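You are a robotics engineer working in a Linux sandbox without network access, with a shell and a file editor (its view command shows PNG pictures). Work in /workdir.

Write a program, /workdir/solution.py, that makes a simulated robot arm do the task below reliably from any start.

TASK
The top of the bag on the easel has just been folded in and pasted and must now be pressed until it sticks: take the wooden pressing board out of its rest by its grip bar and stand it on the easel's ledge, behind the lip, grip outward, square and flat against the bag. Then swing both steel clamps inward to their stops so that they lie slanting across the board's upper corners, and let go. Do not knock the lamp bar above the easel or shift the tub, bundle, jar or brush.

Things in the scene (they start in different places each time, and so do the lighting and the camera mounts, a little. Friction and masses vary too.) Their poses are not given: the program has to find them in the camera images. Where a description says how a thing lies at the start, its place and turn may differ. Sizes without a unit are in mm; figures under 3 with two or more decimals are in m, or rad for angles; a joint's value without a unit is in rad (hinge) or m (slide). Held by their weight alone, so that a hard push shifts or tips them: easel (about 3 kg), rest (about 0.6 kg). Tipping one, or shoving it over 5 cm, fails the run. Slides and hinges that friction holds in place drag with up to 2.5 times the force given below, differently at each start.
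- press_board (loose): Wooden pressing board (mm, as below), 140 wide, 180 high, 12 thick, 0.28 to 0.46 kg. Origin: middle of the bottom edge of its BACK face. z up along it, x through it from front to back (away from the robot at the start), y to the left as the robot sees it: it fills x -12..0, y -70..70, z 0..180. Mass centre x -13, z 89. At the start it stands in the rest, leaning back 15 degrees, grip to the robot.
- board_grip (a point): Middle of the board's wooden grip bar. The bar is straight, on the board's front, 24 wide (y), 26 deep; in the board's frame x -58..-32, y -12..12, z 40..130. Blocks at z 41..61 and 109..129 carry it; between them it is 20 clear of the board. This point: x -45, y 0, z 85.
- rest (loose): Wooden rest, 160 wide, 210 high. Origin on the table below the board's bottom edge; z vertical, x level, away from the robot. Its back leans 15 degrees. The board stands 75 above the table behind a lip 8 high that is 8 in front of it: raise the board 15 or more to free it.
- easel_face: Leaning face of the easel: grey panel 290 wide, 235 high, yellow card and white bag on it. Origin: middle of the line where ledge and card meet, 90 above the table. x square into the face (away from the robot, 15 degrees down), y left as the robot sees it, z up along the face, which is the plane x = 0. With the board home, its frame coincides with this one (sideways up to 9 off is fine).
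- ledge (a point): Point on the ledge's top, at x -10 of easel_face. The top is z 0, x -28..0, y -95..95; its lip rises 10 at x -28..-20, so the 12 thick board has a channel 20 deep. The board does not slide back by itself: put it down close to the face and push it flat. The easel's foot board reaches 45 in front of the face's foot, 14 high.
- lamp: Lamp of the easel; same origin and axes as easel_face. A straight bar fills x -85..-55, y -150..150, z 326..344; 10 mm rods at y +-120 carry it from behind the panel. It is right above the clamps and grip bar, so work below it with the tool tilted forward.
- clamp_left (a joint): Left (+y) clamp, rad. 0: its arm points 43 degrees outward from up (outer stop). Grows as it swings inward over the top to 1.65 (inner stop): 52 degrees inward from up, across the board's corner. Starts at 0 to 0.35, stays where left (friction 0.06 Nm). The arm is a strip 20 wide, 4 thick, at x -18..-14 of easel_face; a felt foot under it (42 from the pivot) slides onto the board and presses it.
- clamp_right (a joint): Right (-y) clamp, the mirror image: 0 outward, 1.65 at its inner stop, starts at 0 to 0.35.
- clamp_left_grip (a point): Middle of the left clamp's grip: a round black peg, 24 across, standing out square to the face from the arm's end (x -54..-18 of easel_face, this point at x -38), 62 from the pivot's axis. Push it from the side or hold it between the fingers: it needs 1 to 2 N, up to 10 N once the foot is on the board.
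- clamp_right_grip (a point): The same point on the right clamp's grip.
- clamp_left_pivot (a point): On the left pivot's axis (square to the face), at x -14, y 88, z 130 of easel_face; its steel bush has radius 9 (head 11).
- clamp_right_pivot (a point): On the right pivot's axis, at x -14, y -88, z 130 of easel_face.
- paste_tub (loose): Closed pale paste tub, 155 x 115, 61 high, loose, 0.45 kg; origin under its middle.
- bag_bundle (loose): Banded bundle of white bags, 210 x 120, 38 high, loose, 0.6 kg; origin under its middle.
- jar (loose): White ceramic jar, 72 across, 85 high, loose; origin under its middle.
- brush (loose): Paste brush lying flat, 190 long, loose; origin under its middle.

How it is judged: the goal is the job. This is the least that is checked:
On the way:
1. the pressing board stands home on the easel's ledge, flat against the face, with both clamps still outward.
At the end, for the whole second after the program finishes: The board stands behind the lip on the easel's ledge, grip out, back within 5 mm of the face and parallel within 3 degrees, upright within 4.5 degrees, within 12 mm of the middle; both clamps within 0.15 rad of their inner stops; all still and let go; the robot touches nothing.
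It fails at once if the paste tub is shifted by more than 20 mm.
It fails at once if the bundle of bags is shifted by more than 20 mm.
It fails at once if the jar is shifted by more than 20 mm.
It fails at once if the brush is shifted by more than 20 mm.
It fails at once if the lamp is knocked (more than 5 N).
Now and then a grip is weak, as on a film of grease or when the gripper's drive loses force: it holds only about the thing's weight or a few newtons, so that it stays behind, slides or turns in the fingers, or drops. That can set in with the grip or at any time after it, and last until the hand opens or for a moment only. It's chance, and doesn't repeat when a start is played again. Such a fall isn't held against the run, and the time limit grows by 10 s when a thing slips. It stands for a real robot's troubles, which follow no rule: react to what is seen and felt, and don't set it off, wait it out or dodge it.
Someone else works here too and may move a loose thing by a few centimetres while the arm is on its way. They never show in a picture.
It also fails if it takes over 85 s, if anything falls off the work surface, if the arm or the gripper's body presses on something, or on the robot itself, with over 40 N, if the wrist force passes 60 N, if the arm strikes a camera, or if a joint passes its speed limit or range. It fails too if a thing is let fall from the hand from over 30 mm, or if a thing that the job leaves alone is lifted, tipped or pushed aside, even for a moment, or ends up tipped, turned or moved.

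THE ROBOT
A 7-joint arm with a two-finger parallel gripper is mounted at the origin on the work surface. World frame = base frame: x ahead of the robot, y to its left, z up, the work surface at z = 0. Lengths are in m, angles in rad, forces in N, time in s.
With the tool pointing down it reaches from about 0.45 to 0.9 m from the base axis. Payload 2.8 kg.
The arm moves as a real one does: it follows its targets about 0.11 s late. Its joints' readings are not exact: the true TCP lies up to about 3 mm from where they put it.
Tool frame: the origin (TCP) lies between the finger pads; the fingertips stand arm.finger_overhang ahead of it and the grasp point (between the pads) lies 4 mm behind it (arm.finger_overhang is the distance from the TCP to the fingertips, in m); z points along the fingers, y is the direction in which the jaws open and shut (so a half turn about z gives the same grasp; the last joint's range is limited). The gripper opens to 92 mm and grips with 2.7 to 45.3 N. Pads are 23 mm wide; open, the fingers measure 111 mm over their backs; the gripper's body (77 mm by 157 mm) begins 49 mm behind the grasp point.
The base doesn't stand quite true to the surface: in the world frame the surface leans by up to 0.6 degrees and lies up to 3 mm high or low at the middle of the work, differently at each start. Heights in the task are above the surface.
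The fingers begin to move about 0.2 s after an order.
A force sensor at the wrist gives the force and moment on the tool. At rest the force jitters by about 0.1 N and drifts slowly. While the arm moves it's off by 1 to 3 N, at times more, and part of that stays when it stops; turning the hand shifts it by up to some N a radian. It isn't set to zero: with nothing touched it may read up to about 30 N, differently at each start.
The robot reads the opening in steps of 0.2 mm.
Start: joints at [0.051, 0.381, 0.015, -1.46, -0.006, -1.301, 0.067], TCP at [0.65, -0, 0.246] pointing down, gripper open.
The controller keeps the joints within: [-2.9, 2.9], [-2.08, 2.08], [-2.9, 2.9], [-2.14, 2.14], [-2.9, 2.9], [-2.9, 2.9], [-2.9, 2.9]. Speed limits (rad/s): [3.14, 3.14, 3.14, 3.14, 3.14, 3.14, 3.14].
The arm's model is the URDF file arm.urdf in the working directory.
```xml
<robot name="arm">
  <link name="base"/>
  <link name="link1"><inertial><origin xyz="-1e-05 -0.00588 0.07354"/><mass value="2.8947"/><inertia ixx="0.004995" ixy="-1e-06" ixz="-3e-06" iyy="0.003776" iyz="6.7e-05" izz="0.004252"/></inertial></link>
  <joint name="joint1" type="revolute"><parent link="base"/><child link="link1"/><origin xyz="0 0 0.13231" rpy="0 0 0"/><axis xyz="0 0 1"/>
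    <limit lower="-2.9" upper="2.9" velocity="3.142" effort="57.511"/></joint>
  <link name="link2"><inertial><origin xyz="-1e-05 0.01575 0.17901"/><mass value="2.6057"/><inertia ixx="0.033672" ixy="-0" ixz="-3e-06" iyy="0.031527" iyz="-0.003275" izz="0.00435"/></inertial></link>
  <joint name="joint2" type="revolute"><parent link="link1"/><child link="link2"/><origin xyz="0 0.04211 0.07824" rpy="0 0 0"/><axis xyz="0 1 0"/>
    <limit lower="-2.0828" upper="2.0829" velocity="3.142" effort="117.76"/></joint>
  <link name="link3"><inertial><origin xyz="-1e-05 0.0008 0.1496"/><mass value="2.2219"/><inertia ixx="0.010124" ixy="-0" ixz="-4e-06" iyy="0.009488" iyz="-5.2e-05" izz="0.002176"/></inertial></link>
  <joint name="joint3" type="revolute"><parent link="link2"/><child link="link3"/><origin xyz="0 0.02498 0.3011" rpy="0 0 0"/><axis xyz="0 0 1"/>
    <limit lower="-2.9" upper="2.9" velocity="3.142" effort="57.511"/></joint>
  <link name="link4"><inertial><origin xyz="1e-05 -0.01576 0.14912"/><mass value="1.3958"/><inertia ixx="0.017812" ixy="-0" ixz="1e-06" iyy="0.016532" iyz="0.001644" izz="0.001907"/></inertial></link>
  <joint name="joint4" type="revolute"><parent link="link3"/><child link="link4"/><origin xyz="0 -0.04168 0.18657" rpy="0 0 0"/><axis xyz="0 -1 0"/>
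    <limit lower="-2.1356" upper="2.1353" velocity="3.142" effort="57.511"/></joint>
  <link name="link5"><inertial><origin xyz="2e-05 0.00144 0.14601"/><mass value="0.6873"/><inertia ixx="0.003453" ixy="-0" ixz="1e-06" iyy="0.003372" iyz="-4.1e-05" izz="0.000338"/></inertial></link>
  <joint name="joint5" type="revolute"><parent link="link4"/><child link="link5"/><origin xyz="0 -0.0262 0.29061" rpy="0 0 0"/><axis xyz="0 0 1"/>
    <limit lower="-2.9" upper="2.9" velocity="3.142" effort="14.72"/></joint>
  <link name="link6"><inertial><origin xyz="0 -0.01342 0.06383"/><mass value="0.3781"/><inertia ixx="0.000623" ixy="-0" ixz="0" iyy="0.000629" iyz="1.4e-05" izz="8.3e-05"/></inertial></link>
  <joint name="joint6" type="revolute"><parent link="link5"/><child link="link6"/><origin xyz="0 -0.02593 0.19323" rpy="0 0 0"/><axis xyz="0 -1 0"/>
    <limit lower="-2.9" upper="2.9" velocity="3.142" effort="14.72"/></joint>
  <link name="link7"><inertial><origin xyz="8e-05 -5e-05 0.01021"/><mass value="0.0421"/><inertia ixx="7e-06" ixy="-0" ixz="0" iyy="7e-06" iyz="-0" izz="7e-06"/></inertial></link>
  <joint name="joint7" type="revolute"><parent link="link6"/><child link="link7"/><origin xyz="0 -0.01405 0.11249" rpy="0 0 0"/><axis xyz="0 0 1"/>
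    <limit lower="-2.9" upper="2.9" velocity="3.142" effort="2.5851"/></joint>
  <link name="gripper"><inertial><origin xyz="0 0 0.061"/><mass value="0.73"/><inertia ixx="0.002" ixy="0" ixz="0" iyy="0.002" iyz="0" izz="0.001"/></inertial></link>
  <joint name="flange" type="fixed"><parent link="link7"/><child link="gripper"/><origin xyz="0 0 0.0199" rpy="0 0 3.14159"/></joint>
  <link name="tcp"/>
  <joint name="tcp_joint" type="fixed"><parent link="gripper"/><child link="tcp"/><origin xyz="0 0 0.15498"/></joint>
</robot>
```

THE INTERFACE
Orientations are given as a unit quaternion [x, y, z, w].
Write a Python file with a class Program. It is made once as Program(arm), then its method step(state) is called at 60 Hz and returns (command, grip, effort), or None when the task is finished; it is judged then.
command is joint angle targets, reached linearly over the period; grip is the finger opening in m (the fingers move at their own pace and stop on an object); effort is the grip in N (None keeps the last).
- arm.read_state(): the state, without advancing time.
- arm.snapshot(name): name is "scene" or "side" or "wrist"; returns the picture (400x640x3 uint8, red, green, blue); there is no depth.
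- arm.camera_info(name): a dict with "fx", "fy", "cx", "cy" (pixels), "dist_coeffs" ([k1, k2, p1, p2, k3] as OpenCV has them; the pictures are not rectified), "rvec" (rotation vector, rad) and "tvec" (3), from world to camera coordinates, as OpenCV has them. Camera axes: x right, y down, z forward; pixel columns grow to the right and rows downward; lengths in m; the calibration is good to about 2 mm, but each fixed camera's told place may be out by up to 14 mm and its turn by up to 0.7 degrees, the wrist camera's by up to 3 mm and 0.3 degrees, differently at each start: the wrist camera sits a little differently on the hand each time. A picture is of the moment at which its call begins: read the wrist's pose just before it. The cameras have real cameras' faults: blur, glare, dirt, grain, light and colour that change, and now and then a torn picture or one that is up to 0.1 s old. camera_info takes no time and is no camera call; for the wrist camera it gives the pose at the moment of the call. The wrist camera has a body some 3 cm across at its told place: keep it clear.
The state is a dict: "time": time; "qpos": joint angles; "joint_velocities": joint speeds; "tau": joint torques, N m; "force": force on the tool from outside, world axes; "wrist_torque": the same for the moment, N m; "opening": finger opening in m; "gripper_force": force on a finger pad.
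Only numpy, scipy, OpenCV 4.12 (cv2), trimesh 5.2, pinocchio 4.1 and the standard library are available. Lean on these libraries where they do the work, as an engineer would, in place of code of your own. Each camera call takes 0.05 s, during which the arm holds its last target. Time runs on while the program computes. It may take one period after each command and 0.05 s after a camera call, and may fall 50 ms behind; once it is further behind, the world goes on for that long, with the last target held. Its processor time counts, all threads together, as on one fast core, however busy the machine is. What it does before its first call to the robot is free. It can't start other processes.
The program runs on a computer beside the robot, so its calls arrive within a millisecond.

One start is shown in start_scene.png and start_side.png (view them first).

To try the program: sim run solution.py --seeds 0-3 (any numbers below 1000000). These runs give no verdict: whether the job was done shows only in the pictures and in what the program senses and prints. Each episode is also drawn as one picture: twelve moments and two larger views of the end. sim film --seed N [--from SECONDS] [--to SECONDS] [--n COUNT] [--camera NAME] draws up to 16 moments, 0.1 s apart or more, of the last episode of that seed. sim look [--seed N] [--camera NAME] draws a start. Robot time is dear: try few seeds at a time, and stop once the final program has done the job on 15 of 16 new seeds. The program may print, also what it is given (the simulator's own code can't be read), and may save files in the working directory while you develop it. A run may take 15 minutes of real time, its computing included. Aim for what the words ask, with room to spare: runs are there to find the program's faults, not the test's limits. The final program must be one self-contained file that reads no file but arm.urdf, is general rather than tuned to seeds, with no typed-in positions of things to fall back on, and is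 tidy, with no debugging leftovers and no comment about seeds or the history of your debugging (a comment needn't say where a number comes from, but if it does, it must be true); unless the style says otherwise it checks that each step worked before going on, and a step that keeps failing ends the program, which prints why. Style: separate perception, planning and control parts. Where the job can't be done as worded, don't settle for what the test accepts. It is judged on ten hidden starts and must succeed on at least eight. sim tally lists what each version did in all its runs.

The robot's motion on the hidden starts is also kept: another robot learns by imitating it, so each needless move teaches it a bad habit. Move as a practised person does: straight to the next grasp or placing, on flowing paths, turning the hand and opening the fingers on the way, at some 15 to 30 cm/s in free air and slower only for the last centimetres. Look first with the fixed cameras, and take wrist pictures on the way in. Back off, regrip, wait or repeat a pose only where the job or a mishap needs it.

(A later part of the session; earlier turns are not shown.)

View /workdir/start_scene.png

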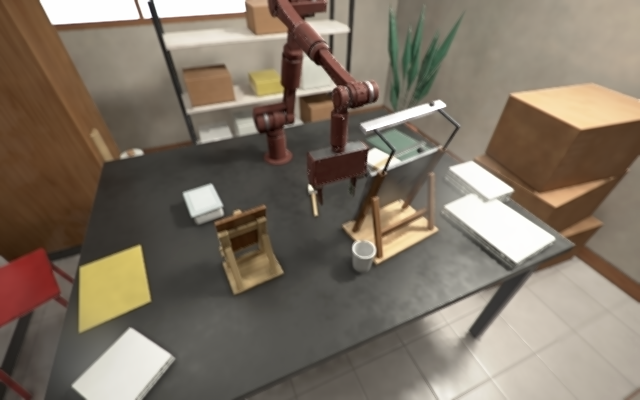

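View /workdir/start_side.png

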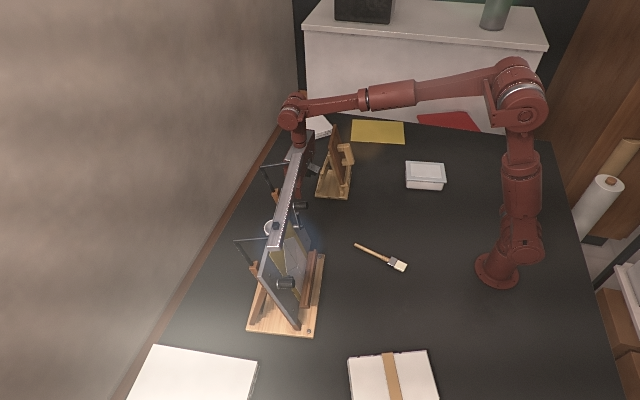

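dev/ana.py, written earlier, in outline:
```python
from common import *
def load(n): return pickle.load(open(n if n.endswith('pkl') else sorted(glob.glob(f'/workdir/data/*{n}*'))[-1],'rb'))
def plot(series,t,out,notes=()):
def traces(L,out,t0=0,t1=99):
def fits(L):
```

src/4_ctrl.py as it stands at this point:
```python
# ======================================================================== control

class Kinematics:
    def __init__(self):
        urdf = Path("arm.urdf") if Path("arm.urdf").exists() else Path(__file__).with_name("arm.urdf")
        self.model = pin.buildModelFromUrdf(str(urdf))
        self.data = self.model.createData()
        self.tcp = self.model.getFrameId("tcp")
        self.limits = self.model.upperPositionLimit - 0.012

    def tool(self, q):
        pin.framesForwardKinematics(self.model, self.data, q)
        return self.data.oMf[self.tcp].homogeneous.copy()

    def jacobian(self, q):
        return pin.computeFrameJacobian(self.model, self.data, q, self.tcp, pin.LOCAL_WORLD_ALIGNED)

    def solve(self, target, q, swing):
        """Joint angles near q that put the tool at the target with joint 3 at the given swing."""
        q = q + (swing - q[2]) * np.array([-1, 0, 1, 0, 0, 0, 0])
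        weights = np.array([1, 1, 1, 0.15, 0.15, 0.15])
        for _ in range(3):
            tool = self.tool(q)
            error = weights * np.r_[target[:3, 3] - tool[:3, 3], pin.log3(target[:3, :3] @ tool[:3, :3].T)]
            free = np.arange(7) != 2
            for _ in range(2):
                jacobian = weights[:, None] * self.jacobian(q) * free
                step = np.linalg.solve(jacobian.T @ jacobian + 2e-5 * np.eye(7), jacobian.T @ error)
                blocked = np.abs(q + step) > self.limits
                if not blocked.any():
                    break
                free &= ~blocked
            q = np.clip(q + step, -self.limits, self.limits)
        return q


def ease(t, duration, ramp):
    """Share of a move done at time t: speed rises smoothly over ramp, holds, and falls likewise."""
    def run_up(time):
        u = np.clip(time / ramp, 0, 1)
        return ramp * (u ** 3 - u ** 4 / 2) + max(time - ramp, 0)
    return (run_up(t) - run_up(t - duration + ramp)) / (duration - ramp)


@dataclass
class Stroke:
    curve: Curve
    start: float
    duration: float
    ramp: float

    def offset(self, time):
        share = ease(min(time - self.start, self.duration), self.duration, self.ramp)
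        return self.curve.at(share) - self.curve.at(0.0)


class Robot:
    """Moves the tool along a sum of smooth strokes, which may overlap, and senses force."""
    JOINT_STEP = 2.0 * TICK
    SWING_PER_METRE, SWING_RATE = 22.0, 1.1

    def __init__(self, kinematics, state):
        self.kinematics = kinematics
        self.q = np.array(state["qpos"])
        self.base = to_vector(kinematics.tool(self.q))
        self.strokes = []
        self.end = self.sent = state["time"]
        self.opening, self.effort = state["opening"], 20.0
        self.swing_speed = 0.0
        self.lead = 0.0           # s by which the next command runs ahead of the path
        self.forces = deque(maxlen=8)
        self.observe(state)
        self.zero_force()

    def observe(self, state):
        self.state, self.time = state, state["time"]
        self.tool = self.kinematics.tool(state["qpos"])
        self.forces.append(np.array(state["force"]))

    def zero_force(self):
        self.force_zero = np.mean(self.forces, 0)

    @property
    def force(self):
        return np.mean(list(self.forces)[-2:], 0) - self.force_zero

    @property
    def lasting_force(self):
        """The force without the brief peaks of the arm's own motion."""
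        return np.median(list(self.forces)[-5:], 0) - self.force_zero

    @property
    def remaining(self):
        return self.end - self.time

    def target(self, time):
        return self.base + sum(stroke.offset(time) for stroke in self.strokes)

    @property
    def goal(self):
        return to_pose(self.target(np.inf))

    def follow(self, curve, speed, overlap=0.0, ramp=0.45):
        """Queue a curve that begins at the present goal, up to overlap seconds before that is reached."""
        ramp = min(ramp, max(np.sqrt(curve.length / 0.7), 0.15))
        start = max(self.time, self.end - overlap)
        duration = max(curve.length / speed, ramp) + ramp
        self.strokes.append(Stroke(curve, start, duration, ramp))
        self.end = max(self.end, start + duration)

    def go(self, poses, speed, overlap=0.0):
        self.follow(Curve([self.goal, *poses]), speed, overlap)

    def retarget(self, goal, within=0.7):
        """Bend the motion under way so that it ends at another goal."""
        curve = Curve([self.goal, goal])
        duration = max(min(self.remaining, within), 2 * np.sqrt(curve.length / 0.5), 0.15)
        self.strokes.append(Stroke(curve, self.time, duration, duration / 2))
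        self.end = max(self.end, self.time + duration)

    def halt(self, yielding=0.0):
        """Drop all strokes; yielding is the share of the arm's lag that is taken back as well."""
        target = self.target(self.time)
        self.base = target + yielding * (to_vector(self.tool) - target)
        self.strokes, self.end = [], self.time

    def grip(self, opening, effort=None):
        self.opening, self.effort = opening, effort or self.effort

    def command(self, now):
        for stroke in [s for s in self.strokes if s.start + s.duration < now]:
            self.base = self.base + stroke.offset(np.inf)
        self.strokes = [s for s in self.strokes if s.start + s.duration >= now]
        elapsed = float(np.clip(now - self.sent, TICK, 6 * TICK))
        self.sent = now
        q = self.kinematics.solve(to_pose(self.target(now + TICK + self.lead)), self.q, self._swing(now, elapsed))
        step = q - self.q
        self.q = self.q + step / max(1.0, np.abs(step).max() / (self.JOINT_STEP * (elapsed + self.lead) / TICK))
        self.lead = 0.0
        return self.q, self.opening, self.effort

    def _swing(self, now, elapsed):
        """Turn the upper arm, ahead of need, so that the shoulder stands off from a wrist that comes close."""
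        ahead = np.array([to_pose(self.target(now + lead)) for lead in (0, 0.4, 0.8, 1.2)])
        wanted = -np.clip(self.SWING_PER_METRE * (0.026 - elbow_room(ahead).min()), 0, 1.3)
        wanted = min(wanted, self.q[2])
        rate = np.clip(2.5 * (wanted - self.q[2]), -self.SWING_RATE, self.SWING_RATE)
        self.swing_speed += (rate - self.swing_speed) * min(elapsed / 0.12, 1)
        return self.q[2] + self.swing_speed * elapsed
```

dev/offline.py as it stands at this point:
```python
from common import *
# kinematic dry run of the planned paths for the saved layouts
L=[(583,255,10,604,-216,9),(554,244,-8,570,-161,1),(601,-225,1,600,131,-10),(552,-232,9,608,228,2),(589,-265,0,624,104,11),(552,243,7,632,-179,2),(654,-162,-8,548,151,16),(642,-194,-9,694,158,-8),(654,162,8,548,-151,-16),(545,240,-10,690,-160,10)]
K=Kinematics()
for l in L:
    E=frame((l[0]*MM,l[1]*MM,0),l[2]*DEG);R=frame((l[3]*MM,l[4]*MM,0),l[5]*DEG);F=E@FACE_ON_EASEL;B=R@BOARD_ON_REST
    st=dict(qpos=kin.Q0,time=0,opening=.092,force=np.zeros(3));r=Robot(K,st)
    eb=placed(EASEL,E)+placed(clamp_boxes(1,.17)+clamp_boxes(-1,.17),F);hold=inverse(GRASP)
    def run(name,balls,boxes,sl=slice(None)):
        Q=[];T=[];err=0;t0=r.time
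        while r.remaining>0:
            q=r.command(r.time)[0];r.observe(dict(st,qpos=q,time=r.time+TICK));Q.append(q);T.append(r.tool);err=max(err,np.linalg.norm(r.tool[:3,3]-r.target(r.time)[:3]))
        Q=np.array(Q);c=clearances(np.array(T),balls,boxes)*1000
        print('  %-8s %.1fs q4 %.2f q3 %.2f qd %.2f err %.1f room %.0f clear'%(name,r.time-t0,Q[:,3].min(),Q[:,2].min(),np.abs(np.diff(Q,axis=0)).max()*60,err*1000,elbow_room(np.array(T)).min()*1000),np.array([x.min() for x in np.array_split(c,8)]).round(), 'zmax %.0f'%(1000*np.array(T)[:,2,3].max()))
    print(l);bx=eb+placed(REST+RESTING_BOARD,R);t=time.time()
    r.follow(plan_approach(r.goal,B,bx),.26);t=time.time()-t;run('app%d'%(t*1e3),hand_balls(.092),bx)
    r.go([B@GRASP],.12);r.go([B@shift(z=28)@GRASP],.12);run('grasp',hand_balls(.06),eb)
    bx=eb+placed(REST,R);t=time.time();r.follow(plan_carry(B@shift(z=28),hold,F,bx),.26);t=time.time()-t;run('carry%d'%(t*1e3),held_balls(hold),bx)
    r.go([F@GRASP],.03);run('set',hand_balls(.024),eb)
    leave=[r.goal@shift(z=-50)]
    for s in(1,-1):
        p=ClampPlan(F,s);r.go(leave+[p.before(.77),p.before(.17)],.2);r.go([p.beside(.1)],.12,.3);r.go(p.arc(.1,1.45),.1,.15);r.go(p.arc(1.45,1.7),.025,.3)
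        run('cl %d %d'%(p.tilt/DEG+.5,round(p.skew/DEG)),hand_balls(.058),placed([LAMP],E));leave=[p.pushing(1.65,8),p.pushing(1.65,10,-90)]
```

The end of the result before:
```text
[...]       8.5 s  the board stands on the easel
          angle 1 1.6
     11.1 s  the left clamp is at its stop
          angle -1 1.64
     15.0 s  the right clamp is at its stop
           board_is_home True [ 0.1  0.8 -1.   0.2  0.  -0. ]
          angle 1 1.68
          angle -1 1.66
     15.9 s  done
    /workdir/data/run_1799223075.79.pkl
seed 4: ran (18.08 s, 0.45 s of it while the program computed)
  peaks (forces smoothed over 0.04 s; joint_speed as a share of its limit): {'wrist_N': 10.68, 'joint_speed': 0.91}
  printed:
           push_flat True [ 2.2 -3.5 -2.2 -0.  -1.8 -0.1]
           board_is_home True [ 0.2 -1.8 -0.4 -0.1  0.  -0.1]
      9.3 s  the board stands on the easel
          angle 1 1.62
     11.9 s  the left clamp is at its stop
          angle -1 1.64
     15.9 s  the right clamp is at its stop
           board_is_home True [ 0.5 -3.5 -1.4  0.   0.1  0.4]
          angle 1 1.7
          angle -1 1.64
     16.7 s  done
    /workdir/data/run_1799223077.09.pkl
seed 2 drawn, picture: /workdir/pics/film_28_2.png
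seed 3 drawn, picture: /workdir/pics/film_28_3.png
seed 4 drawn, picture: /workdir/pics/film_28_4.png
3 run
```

```bash
cd /workdir; python3 dev/ana.py 3077.09 | grep -v near_rest; python3 - <<'E'
import sys;sys.path.insert(0,'dev')
from ana import *
L=load('3077.09');T=[x for x in L['ticks'] if x[1]];t=np.array([s['time'] for s,_ in T])
v=np.array([s['joint_velocities'] for s,_ in T]);q=np.array([s['qpos'] for s,_ in T]);i=np.abs(v).max(1).argmax();print(t[i],v[i],q[i])
plot([('v0-3',v[:,:4]),('v4-6',v[:,4:]),('q4-6',q[:,4:]),('q0-3',q[:,:4])],t,'pics/c.png')
E
```

View /workdir/pics/a.png

View /workdir/pics/c.png

View /workdir/pics/film_28_4.png

```text
 2  0.48 v0.00 near_easel      [ 563.3 -236.2    0.9   -0.2   -0.1   10.2] 0.61 177 [0.5 1.  1.8 0.3 0.4 0.2]
 2  0.48 v0.00 near_easel      [ 564.9 -235.3    2.4   -0.1   -0.2   10.5] 0.67 178 [0.6 1.1 1.7 0.3 0.4 0.3]
 2  0.48 v0.00 near_easel      [ 564.  -237.2    1.3   -0.4   -0.3   10.4] 0.62 179 [0.7 0.7 1.8 0.3 0.4 0.3]
 3  1.43 v0.25 standing_board  [619.6 219.6  -0.1  -0.1  -0.1   0.8] 0.75  96 [1.1 1.8 2.  0.4 0.3 0.4]
 3  1.43 v0.25 standing_board  [619.6 219.5  -0.1  -0.1  -0.1   0.8] 0.75  96 [1.1 1.8 2.  0.4 0.3 0.4]
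 4  1.83 v0.22 standing_board  [621.1 222.1  -2.   -0.1   0.2   1.3] 0.78 120 [1.1 1.3 0.8 0.4 0.3 0.3]
 4  1.83 v0.22 standing_board  [621.  221.2  -4.8  -0.3   0.5   1.1] 0.82 119 [1.1 1.2 0.9 0.4 0.3 0.3]
 5  2.05 v0.18 standing_board  [620.9 221.6  -0.9  -0.2   0.3   1.1] 0.92 140 [1.  0.9 0.5 0.3 0.3 0.2]
 6  2.27 v0.13 standing_board  [620.9 221.3  -1.   -0.3   0.3   1. ] 0.88 165 [0.8 0.8 0.3 0.3 0.2 0.2]
 7  3.02 v0.01 loose_board     [-0.2 -0.3  0.7 -0.3 -0.1 -0.3] 0.93 156 [0.2 0.3 0.2 0.2 0.2 0.2]
 8  3.35 v0.13 loose_board     [-0.1 -0.2  0.6 -0.4  0.  -0.3] 0.92 156 [0.2 0.3 0.2 0.2 0.2 0.2]
 9  4.32 v0.26 loose_board     [-0.1 -0.2  0.6 -0.3  0.1 -0.3] 0.91 142 [0.2 0.3 0.2 0.2 0.2 0.2]
 9  4.32 v0.26 near_easel      [ 566.  -232.6    1.6   -0.1    0.1   10.2] 0.88  69 [1.3 1.9 3.2 0.5 0.3 0.7]
10  5.15 v0.26 loose_board     [-0.1 -0.5  0.8 -0.5  0.3 -0.1] 0.86 135 [0.2 0.4 0.2 0.2 0.2 0.2]
10  5.15 v0.26 near_easel      [ 564.7 -231.5    3.8   -0.3    0.3    9.8] 0.85  68 [1.2 1.6 2.3 0.4 0.3 0.6]
11  5.87 v0.15 loose_board     [-0.4 -0.7  1.1 -0.3  0.2 -0.1] 0.91 152 [0.2 0.3 0.2 0.2 0.2 0.2]
11  5.87 v0.15 near_easel      [ 569.9 -234.3    0.7   -0.3    0.1    8.8] 0.72  42 [1.  1.  1.4 0.3 0.3 0.4]
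11  5.87 v0.15 near_easel      [ 570.  -234.5   -0.9   -0.7    0.1    8.6] 0.80  40 [1.1 1.3 1.2 0.4 0.3 0.4]
12  6.20 v0.07 loose_board     [-0.3 -0.6  1.2 -0.4  0.  -0.2] 0.89 130 [0.2 0.3 0.2 0.2 0.2 0.2]
12  6.20 v0.07 near_easel      [ 566.  -234.5    1.2   -0.1    0.1   10.1] 0.86  97 [0.3 0.9 0.9 0.2 0.2 0.2]
13  6.47 v0.06 loose_board     [ 0.2 -0.2  0.5 -0.4  0.2 -0.2] 0.87 105 [0.3 0.3 0.2 0.2 0.3 0.2]
13  6.47 v0.06 near_easel      [ 562.7 -234.     0.5   -0.5    0.5   10.2] 0.93  87 [0.6 0.6 1.3 0.2 0.3 0.2]
14  7.67 v0.01 loose_board     [ 0.1 -0.4  0.6 -0.4  0.2 -0.1] 0.88 117 [0.2 0.4 0.2 0.2 0.3 0.2]
14  7.67 v0.01 near_easel      [ 562.6 -232.2    3.3   -0.4    0.7   10.2] 0.85 115 [0.3 0.4 0.9 0.2 0.1 0.1]
15  9.35 v0.13 near_easel      [ 563.2 -234.     1.6   -0.6    0.7   10.3] 0.92 147 [0.3 0.9 1.9 0.2 0.2 0.2]
15  9.35 v0.13 loose_board     [ 546.1 -236.8  191.9   -0.7   15.7   10.1] 0.72  82 [0.9 0.9 1.  0.4 0.6 0.4]
16 11.93 v0.01 near_easel      [ 564.6 -234.5    2.4   -0.8    0.2    9.8] 0.85 124 [1.4 0.6 0.3 0.2 0.3 0.2]
17 13.30 v0.15 near_easel      [ 560.1 -239.8   -0.7   -0.5    0.9   10.1] 0.91 190 [0.4 0.6 1.  0.1 0.3 0.2]
18 15.88 v0.00 near_easel      [ 563.7 -234.     1.9   -0.5    0.4   10.1] 0.90 140 [1.  0.6 0.3 0.1 0.2 0.2]
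19 16.73 v0.00 near_easel      [ 561.5 -233.1    2.1   -0.5    0.6    9.9] 0.83 278 [0.5 0.6 0.3 0.2 0.1 0.2]
19 16.73 v0.00 loose_board     [ 544.6 -238.4  191.4   -0.4   15.6   10.1] 0.89  71 [1.  0.4 0.7 0.3 0.7 0.5]
5.25 [-1.3  0.7 -0.   0.3  2.1  0.1 -2.8] [ 0.9 -0.3 -0.9 -2.  -0.2 -0.9 -0.2]
```

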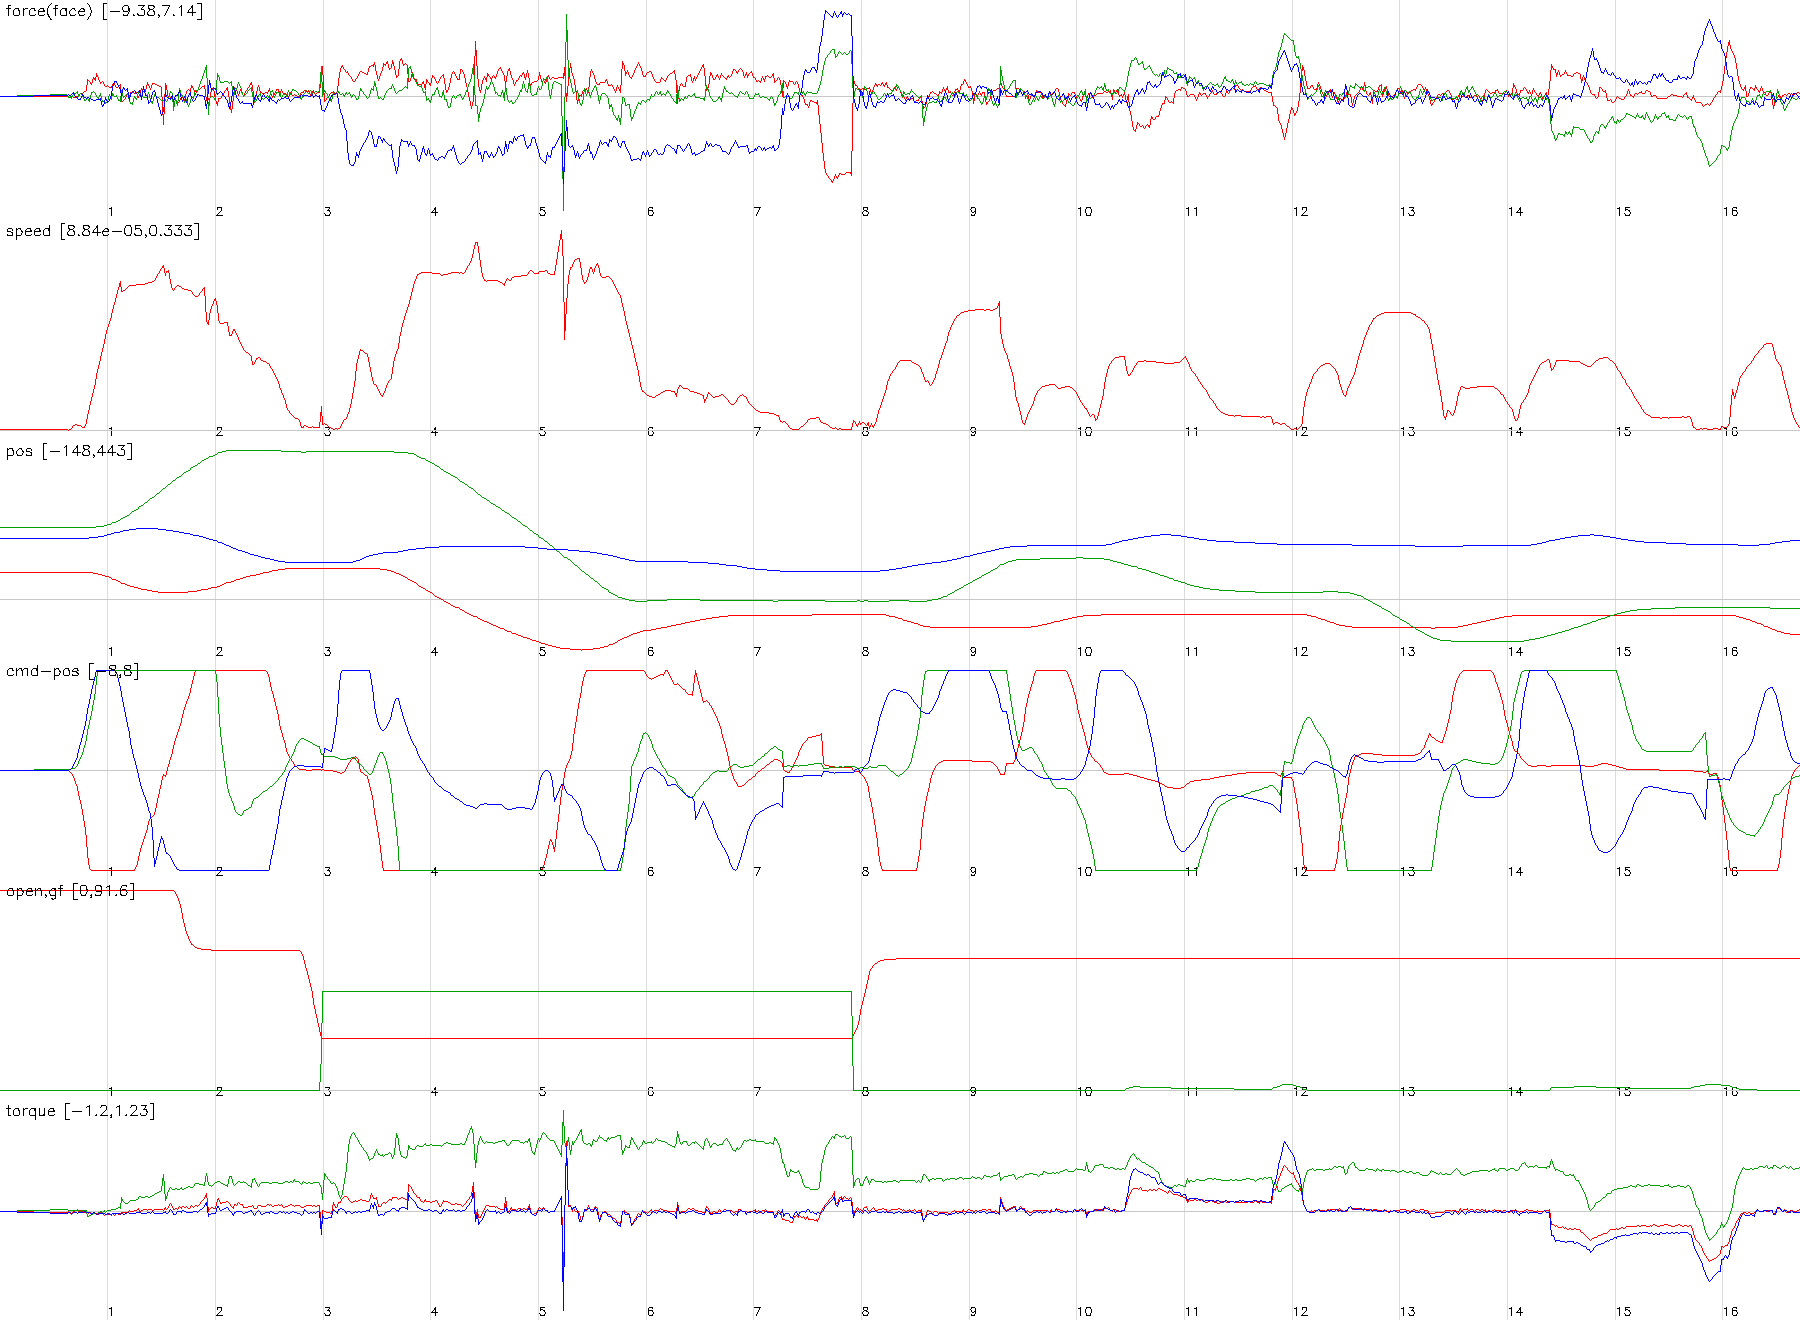

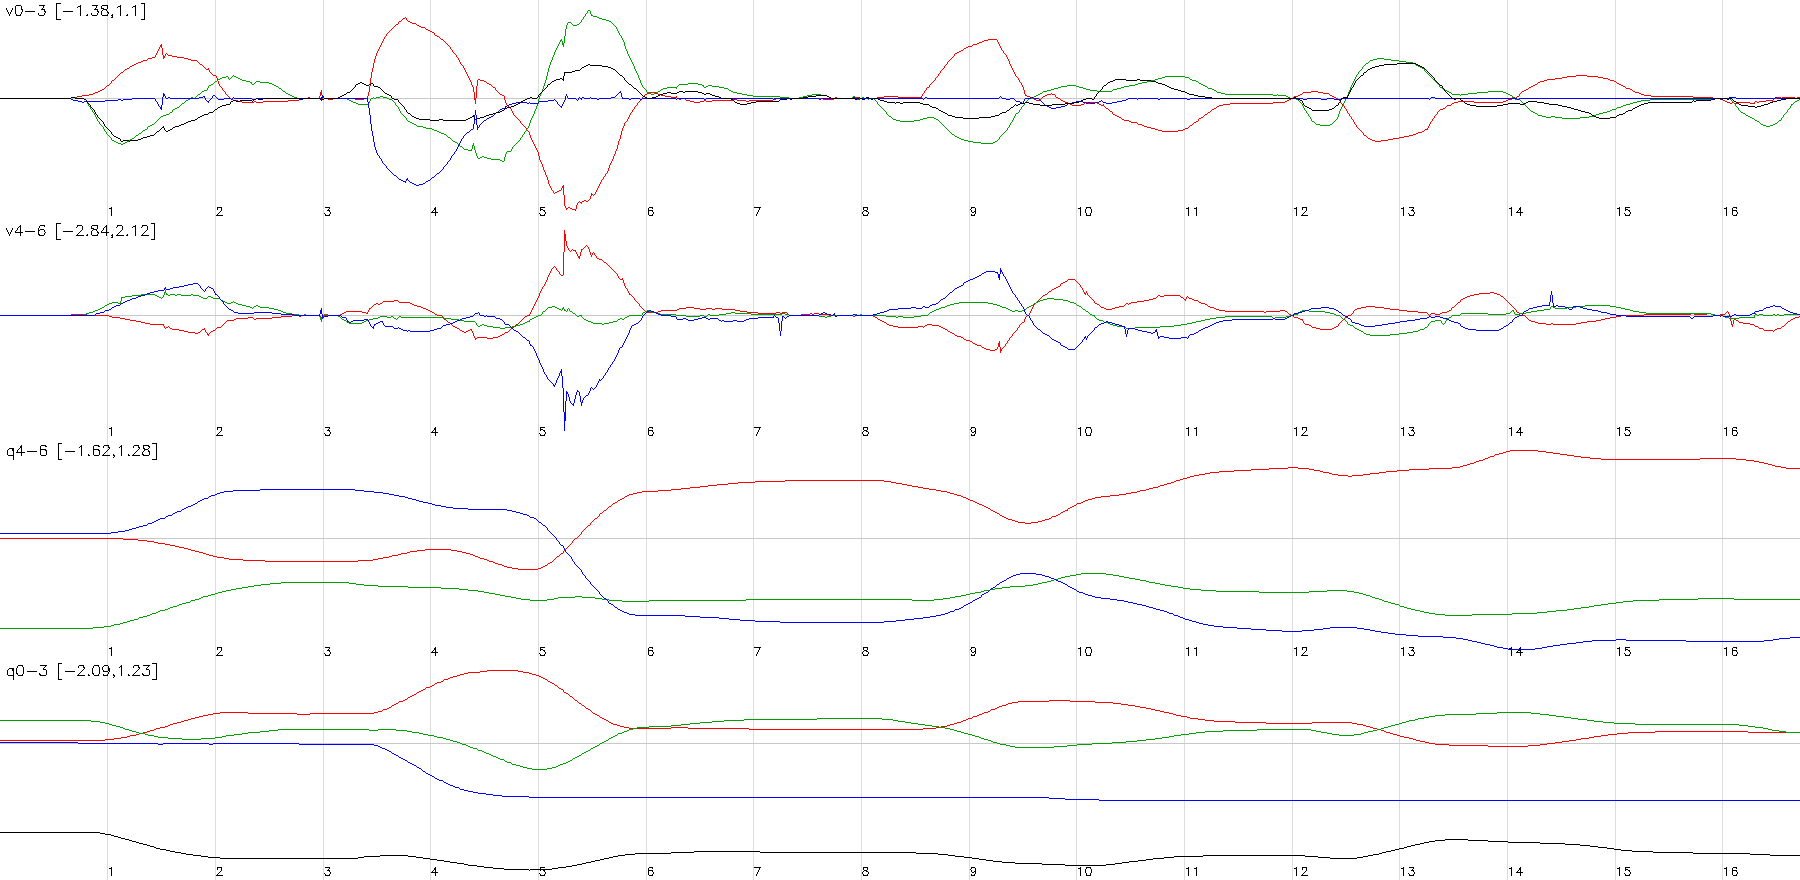

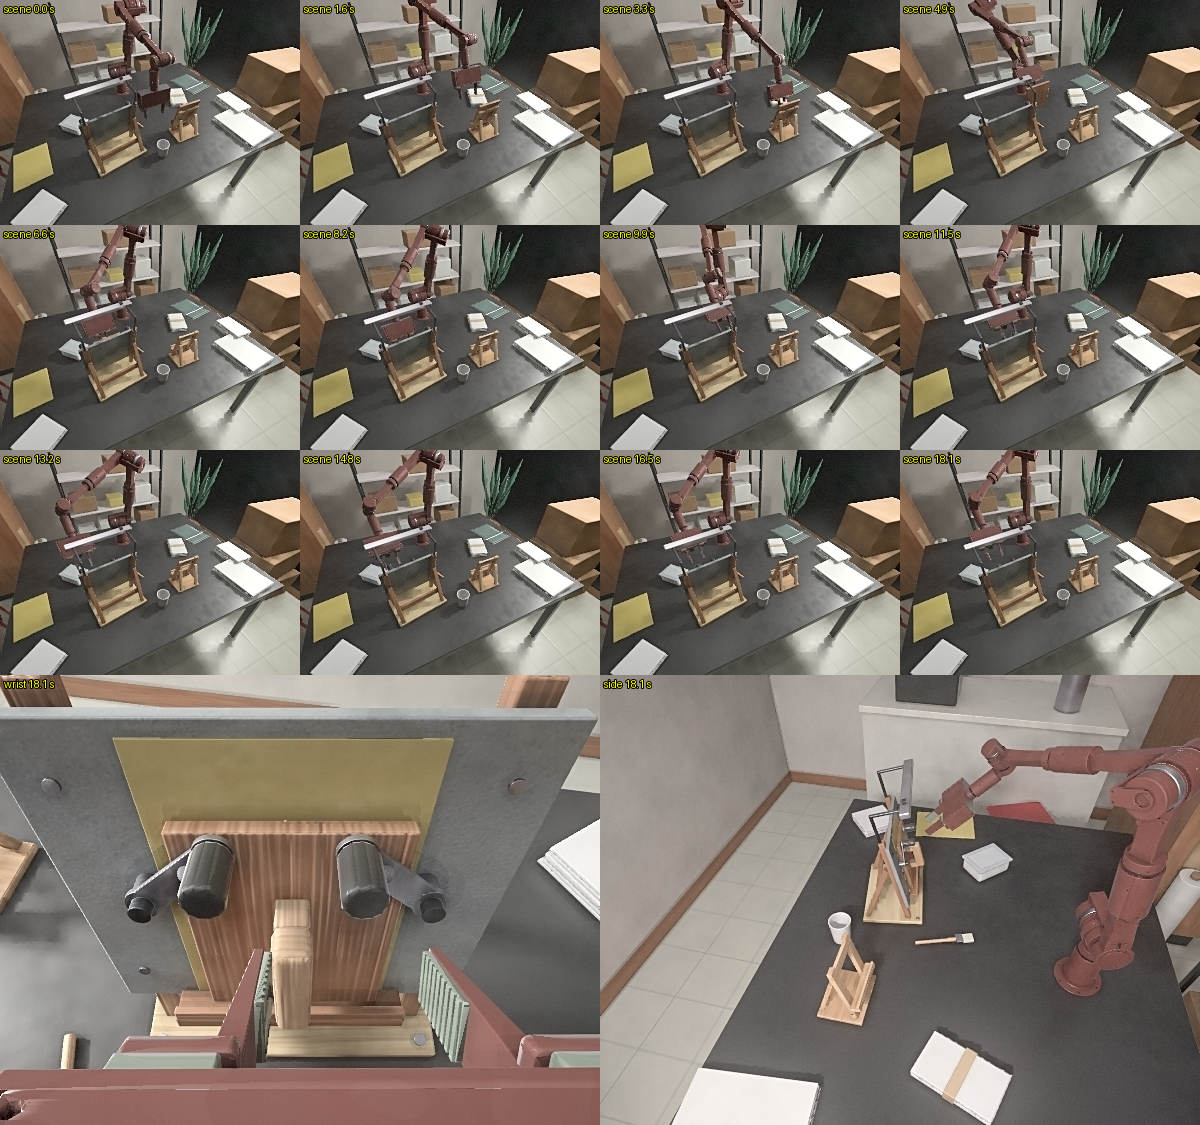

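```bash
cd /workdir; python3 - <<'E'
def sub(s,a,b,new):
    i=s.index(a);j=s.index(b,i) if b else len(s);return s[:i]+new+s[j:]
s=open('src/4_ctrl.py').read()
s=sub(s,"class Robot:",None,'''class Robot:
    """Moves the tool along a sum of smooth strokes, which may overlap, and senses force.

    The strokes run on a clock of their own, which slows down while a joint would be too fast."""
    EASY_JOINT_SPEED, TOP_JOINT_SPEED = 1.25, 1.6
    ELBOW_LIMIT = -2.1

    def __init__(self, kinematics, state):
        self.kinematics = kinematics
        self.q = np.array(state["qpos"])
        self.base = to_vector(kinematics.tool(self.q))
        self.strokes = []
        self.clock, self.end, self.pace = 0.0, 0.0, 1.0
        self.sent = state["time"]
        self.lead = self.last_lead = 0.0      # s by which the next command runs ahead of the clock
        self.opening, self.effort = state["opening"], 20.0
        self.swing_speed = 0.0
        self.forces = deque(maxlen=8)
        self.observe(state)
        self.zero_force()

    def observe(self, state):
        self.state, self.time = state, state["time"]
        self.tool = self.kinematics.tool(state["qpos"])
        self.forces.append(np.array(state["force"]))

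    def zero_force(self):
        self.force_zero = np.median(self.forces, 0)

    @property
    def force(self):
        return np.mean(list(self.forces)[-2:], 0) - self.force_zero

    @property
    def lasting_force(self):
        """The force without the brief peaks of the arm's own motion."""
        return np.median(list(self.forces)[-5:], 0) - self.force_zero

    @property
    def remaining(self):
        return self.end - self.clock

    @property
    def goal(self):
        return to_pose(self.target(np.inf))

    def target(self, clock):
        return self.base + sum(stroke.offset(clock) for stroke in self.strokes)

    def follow(self, curve, speed, overlap=0.0):
        """Queue a curve that begins at the present goal, up to overlap seconds before that is reached."""
        ramp = np.clip(np.sqrt(curve.length / 0.7), 0.15, 0.45)
        self._add(Stroke(curve, max(self.clock, self.end - overlap), max(curve.length / speed, ramp) + ramp, ramp))

    def go(self, poses, speed, overlap=0.0):
        self.follow(Curve([self.goal, *poses]), speed, overlap)

    def retarget(self, goal, within=0.7):
        """Bend the motion under way so that it ends at another goal."""
        curve = Curve([self.goal, goal])
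        duration = max(min(self.remaining, within), 2 * np.sqrt(curve.length / 0.5), 0.15)
        self._add(Stroke(curve, self.clock, duration, duration / 2))

    def _add(self, stroke):
        self.strokes.append(stroke)
        self.end = max(self.end, stroke.start + stroke.duration)

    def halt(self, yielding=0.0):
        """Drop all strokes; yielding is the share of the arm's lag that is taken back as well."""
        target = self.target(self.clock)
        back = yielding * (to_vector(self.tool) - target)
        self.base = target + back / max(1.0, np.linalg.norm(back[:3]) / (4 * MM))
        self.strokes, self.end = [], self.clock

    def grip(self, opening, effort=None):
        self.opening, self.effort = opening, effort or self.effort

    def command(self, now):
        """The command for the period that begins now."""
        elapsed = float(np.clip(now - self.sent, TICK, 4 * TICK))
        self.sent = now
        self.clock += self.pace * elapsed
        ended = [s for s in self.strokes if s.start + s.duration < self.clock]
        self.base = self.base + sum(s.offset(np.inf) for s in ended)
        self.strokes = [s for s in self.strokes if s.start + s.duration >= self.clock]

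        span = max(elapsed + self.lead - self.last_lead, 0.3 * TICK)
        target = to_pose(self.target(self.clock + self.pace * self.lead))
        step = self.kinematics.solve(target, self.q, self._swing(span)) - self.q
        speed = np.abs(step).max() / max(span, TICK)
        self.q = self.q + step / max(1.0, speed / self.TOP_JOINT_SPEED)
        if span >= TICK:
            allowed = np.clip(self.pace * self.EASY_JOINT_SPEED / max(speed, 1e-3), 0.2, 1.0)
            self.pace += np.clip(allowed - self.pace, -0.05, 0.02)
        self.lead, self.last_lead = 0.0, self.lead
        return self.q, self.opening, self.effort

    def _swing(self, span):
        """Turn the upper arm, ahead of need, so that the shoulder stands off from a wrist that comes close."""
        room = elbow_room(np.array([to_pose(self.target(self.clock + ahead)) for ahead in (0, 0.35, 0.7, 1.05)]))
        tightest = self.q[3] + (room.min() - room[0]) / 0.42       # 0.42 m of room per rad of the elbow
        rate = -np.clip(22 * (self.ELBOW_LIMIT - tightest), 0, 0.9) if self.q[2] > -1.3 else 0.0
        self.swing_speed += (rate - self.swing_speed) * min(span / 0.12, 1)
        return self.q[2] + self.swing_speed * span


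''')
s=s.replace("def offset(self, time):","def offset(self, clock):").replace("min(time - self.start","min(clock - self.start")
open('src/4_ctrl.py','w').write(s)
s=open('dev/offline.py').read()
s=s.replace("r.target(r.time)","r.target(r.clock)").replace("plan_approach(r.goal,B,bx)","plan_approach(r.goal,B@GRASP,bx)").replace("r.go([F@GRASP],.03)","r.go([F@GRASP],.06)")
s=s[:s.index("    leave=[r.goal")]+'''    for s in(1,-1):
        p=ClampPlan(F,s);e=moved(r.goal,y=6*(s<0),axes=F);r.go([e,withdrawn(e,F)] if s<0 else [withdrawn(e,F)],.11);r.go([p.behind(0,p.CLEAR)],.2,.25);r.go([p.behind(0)],.11,.2);r.go(p.arc(-.13,1.45),.11,.2);r.go(p.arc(1.45,1.67),.022,.3)
        run('cl %d %d'%(p.tilt/DEG+.5,round(p.skew/DEG)),hand_balls(.06),placed([LAMP],E))
'''
s=s.replace("L=[","L=[(563,-233,10,621,221,1),(545,-235,11,570,225,15),")
open('dev/offline.py','w').write(s)
E
python3 dev/offline.py | grep -v -E "grasp|set" | cut -c1-125
```

```text
(563, -233, 10, 621, 221, 1)
  app47    1.6s q4 -1.90 q3 0.01 qd 0.80 err 0.0 room 98 clear [ 5.  5. 29. 61. 52. 37. 36. 36.] zmax 286
  carry15  2.7s q4 -2.09 q3 -0.08 qd 1.09 err 0.0 room 7 clear [-1. 30. 86. 20. 17. 39. 26. 19.] zmax 300
  cl 32 0  3.8s q4 -2.09 q3 -0.24 qd 0.73 err 0.0 room -21 clear [47. 33. 28. 26. 16. 14. 14. 19.] zmax 286
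  cl 30 0  3.8s q4 -1.98 q3 -0.24 qd 0.60 err 0.0 room 18 clear [23. 43. 33. 31. 22. 19. 19. 25.] zmax 287
(545, -235, 11, 570, 225, 15)
  app45    1.6s q4 -2.01 q3 0.01 qd 0.60 err 0.0 room 50 clear [13. 13. 32. 57. 53. 37. 36. 36.] zmax 286
  carry15  2.7s q4 -2.10 q3 -0.36 qd 1.10 err 0.0 room -9 clear [-1. 28. 86. 25. 19. 40. 27. 19.] zmax 300
  cl 32 8  3.8s q4 -2.05 q3 -0.36 qd 0.71 err 0.0 room -16 clear [47. 34. 30. 27. 18. 16. 16. 21.] zmax 286
  cl 30 0  3.8s q4 -1.93 q3 -0.36 qd 0.59 err 0.0 room 31 clear [24. 44. 33. 31. 22. 19. 19. 25.] zmax 287
(583, 255, 10, 604, -216, 9)
  app45    1.6s q4 -1.86 q3 0.01 qd 1.01 err 0.0 room 96 clear [43. 44. 37. 32. 41. 39. 39. 36.] zmax 262
  carry15  2.4s q4 -2.10 q3 0.01 qd 0.93 err 0.0 room 12 clear [-1. 20. 35. 37. 31. 29. 25. 19.] zmax 239
  cl 30 0  3.8s q4 -2.09 q3 0.01 qd 0.94 err 0.0 room 37 clear [47. 35. 33. 31. 22. 19. 19. 25.] zmax 287
  cl 30 0  3.8s q4 -2.11 q3 -0.29 qd 1.23 err 0.0 room 6 clear [28. 45. 33. 31. 22. 19. 19. 25.] zmax 287
(554, 244, -8, 570, -161, 1)
  app44    1.5s q4 -2.01 q3 0.01 qd 0.81 err 0.0 room 39 clear [16. 16. 28. 35. 52. 47. 38. 36.] zmax 294
  carry15  2.5s q4 -2.12 q3 -0.30 qd 1.27 err 0.0 room -2 clear [-1. 24. 63. 26. 27. 42. 26. 19.] zmax 300
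  cl 30 0  3.8s q4 -2.03 q3 -0.30 qd 0.67 err 0.0 room 48 clear [47. 35. 33. 31. 22. 19. 19. 25.] zmax 287
  cl 32 0  3.8s q4 -2.12 q3 -1.33 qd 1.03 err 0.0 room -25 clear [28. 43. 28. 26. 17. 14. 14. 19.] zmax 286
(601, -225, 1, 600, 131, -10)
  app43    1.4s q4 -1.99 q3 0.01 qd 1.18 err 0.0 room 64 clear [-2. -2. 11. 33. 57. 48. 38. 36.] zmax 294
  carry15  2.1s q4 -2.09 q3 -0.19 qd 1.21 err 0.0 room 3 clear [-1. 17. 33. 21. 25. 27. 25. 19.] zmax 239
  cl 30 0  3.8s q4 -2.06 q3 -0.19 qd 0.62 err 0.0 room 1 clear [47. 35. 33. 31. 22. 19. 19. 25.] zmax 287
  cl 30 0  3.8s q4 -2.00 q3 -0.19 qd 0.69 err 0.0 room 16 clear [28. 45. 33. 31. 22. 19. 19. 25.] zmax 287
(552, -232, 9, 608, 228, 2)
  app45    1.6s q4 -1.92 q3 0.01 qd 0.80 err 0.0 room 90 clear [ 8. 10. 31. 59. 52. 36. 35. 36.] zmax 286
  carry16  2.7s q4 -2.09 q3 -0.21 qd 1.11 err 0.0 room -0 clear [-1. 30. 86. 22. 18. 39. 27. 19.] zmax 300
  cl 32 8  3.8s q4 -2.06 q3 -0.21 qd 0.70 err 0.0 room -13 clear [47. 34. 30. 27. 18. 16. 16. 21.] zmax 286
  cl 30 0  3.8s q4 -1.96 q3 -0.21 qd 0.61 err 0.0 room 29 clear [24. 44. 33. 31. 22. 19. 19. 25.] zmax 287
(589, -265, 0, 624, 104, 11)
  app44    1.3s q4 -1.96 q3 0.01 qd 0.93 err 0.0 room 66 clear [ 4. 10. 35. 42. 42. 39. 37. 36.] zmax 251
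  carry15  2.2s q4 -2.10 q3 -0.21 qd 0.92 err 0.0 room -6 clear [-1. 21. 43. 27. 37. 41. 26. 19.] zmax 244
  cl 30 0  3.8s q4 -2.04 q3 -0.21 qd 0.74 err 0.0 room 2 clear [47. 35. 33. 31. 22. 19. 19. 25.] zmax 287
  cl 30 0  3.8s q4 -1.98 q3 -0.21 qd 0.66 err 0.0 room 24 clear [28. 45. 33. 31. 22. 19. 19. 25.] zmax 287
(552, 243, 7, 632, -179, 2)
  app44    1.4s q4 -1.87 q3 0.01 qd 0.82 err 0.0 room 96 clear [26. 30. 45. 51. 41. 35. 36. 36.] zmax 268
  carry15  2.4s q4 -2.12 q3 -0.30 qd 1.13 err 0.0 room -3 clear [-1. 26. 67. 33. 33. 43. 27. 19.] zmax 272
  cl 30 0  3.8s q4 -2.10 q3 -0.36 qd 0.87 err 0.0 room 14 clear [47. 35. 33. 31. 22. 19. 19. 25.] zmax 287
  cl 32 0  3.8s q4 -2.11 q3 -0.85 qd 1.07 err 0.0 room -17 clear [28. 43. 28. 26. 17. 14. 14. 19.] zmax 286
(654, -162, -8, 548, 151, 16)
  app43    1.6s q4 -2.10 q3 0.01 qd 0.82 err 0.0 room 11 clear [-8.  0. 28. 38. 64. 51. 38. 36.] zmax 294
  carry14  2.0s q4 -2.11 q3 -0.10 qd 0.89 err 0.0 room 3 clear [-1. 15. 26. 22. 32. 44. 26. 19.] zmax 250
  cl 30 0  3.8s q4 -2.01 q3 -0.10 qd 0.74 err 0.0 room 53 clear [47. 35. 33. 31. 22. 19. 19. 25.] zmax 287
  cl 30 0  3.8s q4 -2.03 q3 -0.10 qd 0.85 err 0.0 room 32 clear [28. 45. 33. 31. 22. 19. 19. 25.] zmax 287
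(642, -194, -9, 694, 158, -8)
  app46    1.4s q4 -1.78 q3 0.01 qd 0.95 err 0.0 room 147 clear [-5.  2. 28. 59. 54. 45. 38. 36.] zmax 262
  carry16  2.0s q4 -2.00 q3 0.01 qd 0.85 err 0.0 room 51 clear [-1. 18. 31. 20. 25. 28. 25. 19.] zmax 239
  cl 30 0  3.8s q4 -2.04 q3 0.01 qd 0.70 err 0.0 room 46 clear [47. 35. 33. 31. 22. 19. 19. 25.] zmax 287
  cl 30 0  3.8s q4 -2.04 q3 0.01 qd 0.71 err 0.0 room 29 clear [28. 45. 33. 31. 22. 19. 19. 25.] zmax 287
(654, 162, 8, 548, -151, -16)
  app43    1.5s q4 -2.10 q3 0.01 qd 0.85 err 0.0 room 11 clear [-8. -0. 19. 44. 39. 36. 36. 36.] zmax 251
  carry15  2.0s q4 -2.10 q3 -0.09 qd 0.82 err 0.0 room 3 clear [-1. 15. 26. 22. 32. 44. 26. 19.] zmax 250
  cl 30 0  3.8s q4 -2.00 q3 -0.09 qd 1.01 err 0.0 room 61 clear [47. 35. 33. 31. 22. 19. 19. 25.] zmax 287
  cl 30 0  3.8s q4 -2.06 q3 -0.09 qd 1.30 err 0.0 room 38 clear [28. 46. 33. 31. 21. 19. 19. 25.] zmax 287
(545, 240, -10, 690, -160, 10)
  app47    1.4s q4 -1.73 q3 0.01 qd 0.89 err 0.0 room 147 clear [18. 19. 30. 62. 55. 41. 38. 36.] zmax 286
  carry16  3.1s q4 -2.12 q3 -0.49 qd 1.27 err 0.0 room -6 clear [-1. 39. 62. 16. 17. 52. 31. 19.] zmax 306
  cl 30 0  3.8s q4 -2.01 q3 -0.49 qd 0.65 err 0.0 room 44 clear [47. 35. 33. 31. 22. 19. 19. 25.] zmax 287
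  cl 32 -8 3.8s q4 -2.12 q3 -0.96 qd 0.63 err 0.0 room -15 clear [28. 42. 25. 23. 13. 11. 11. 16.] zmax 286
```

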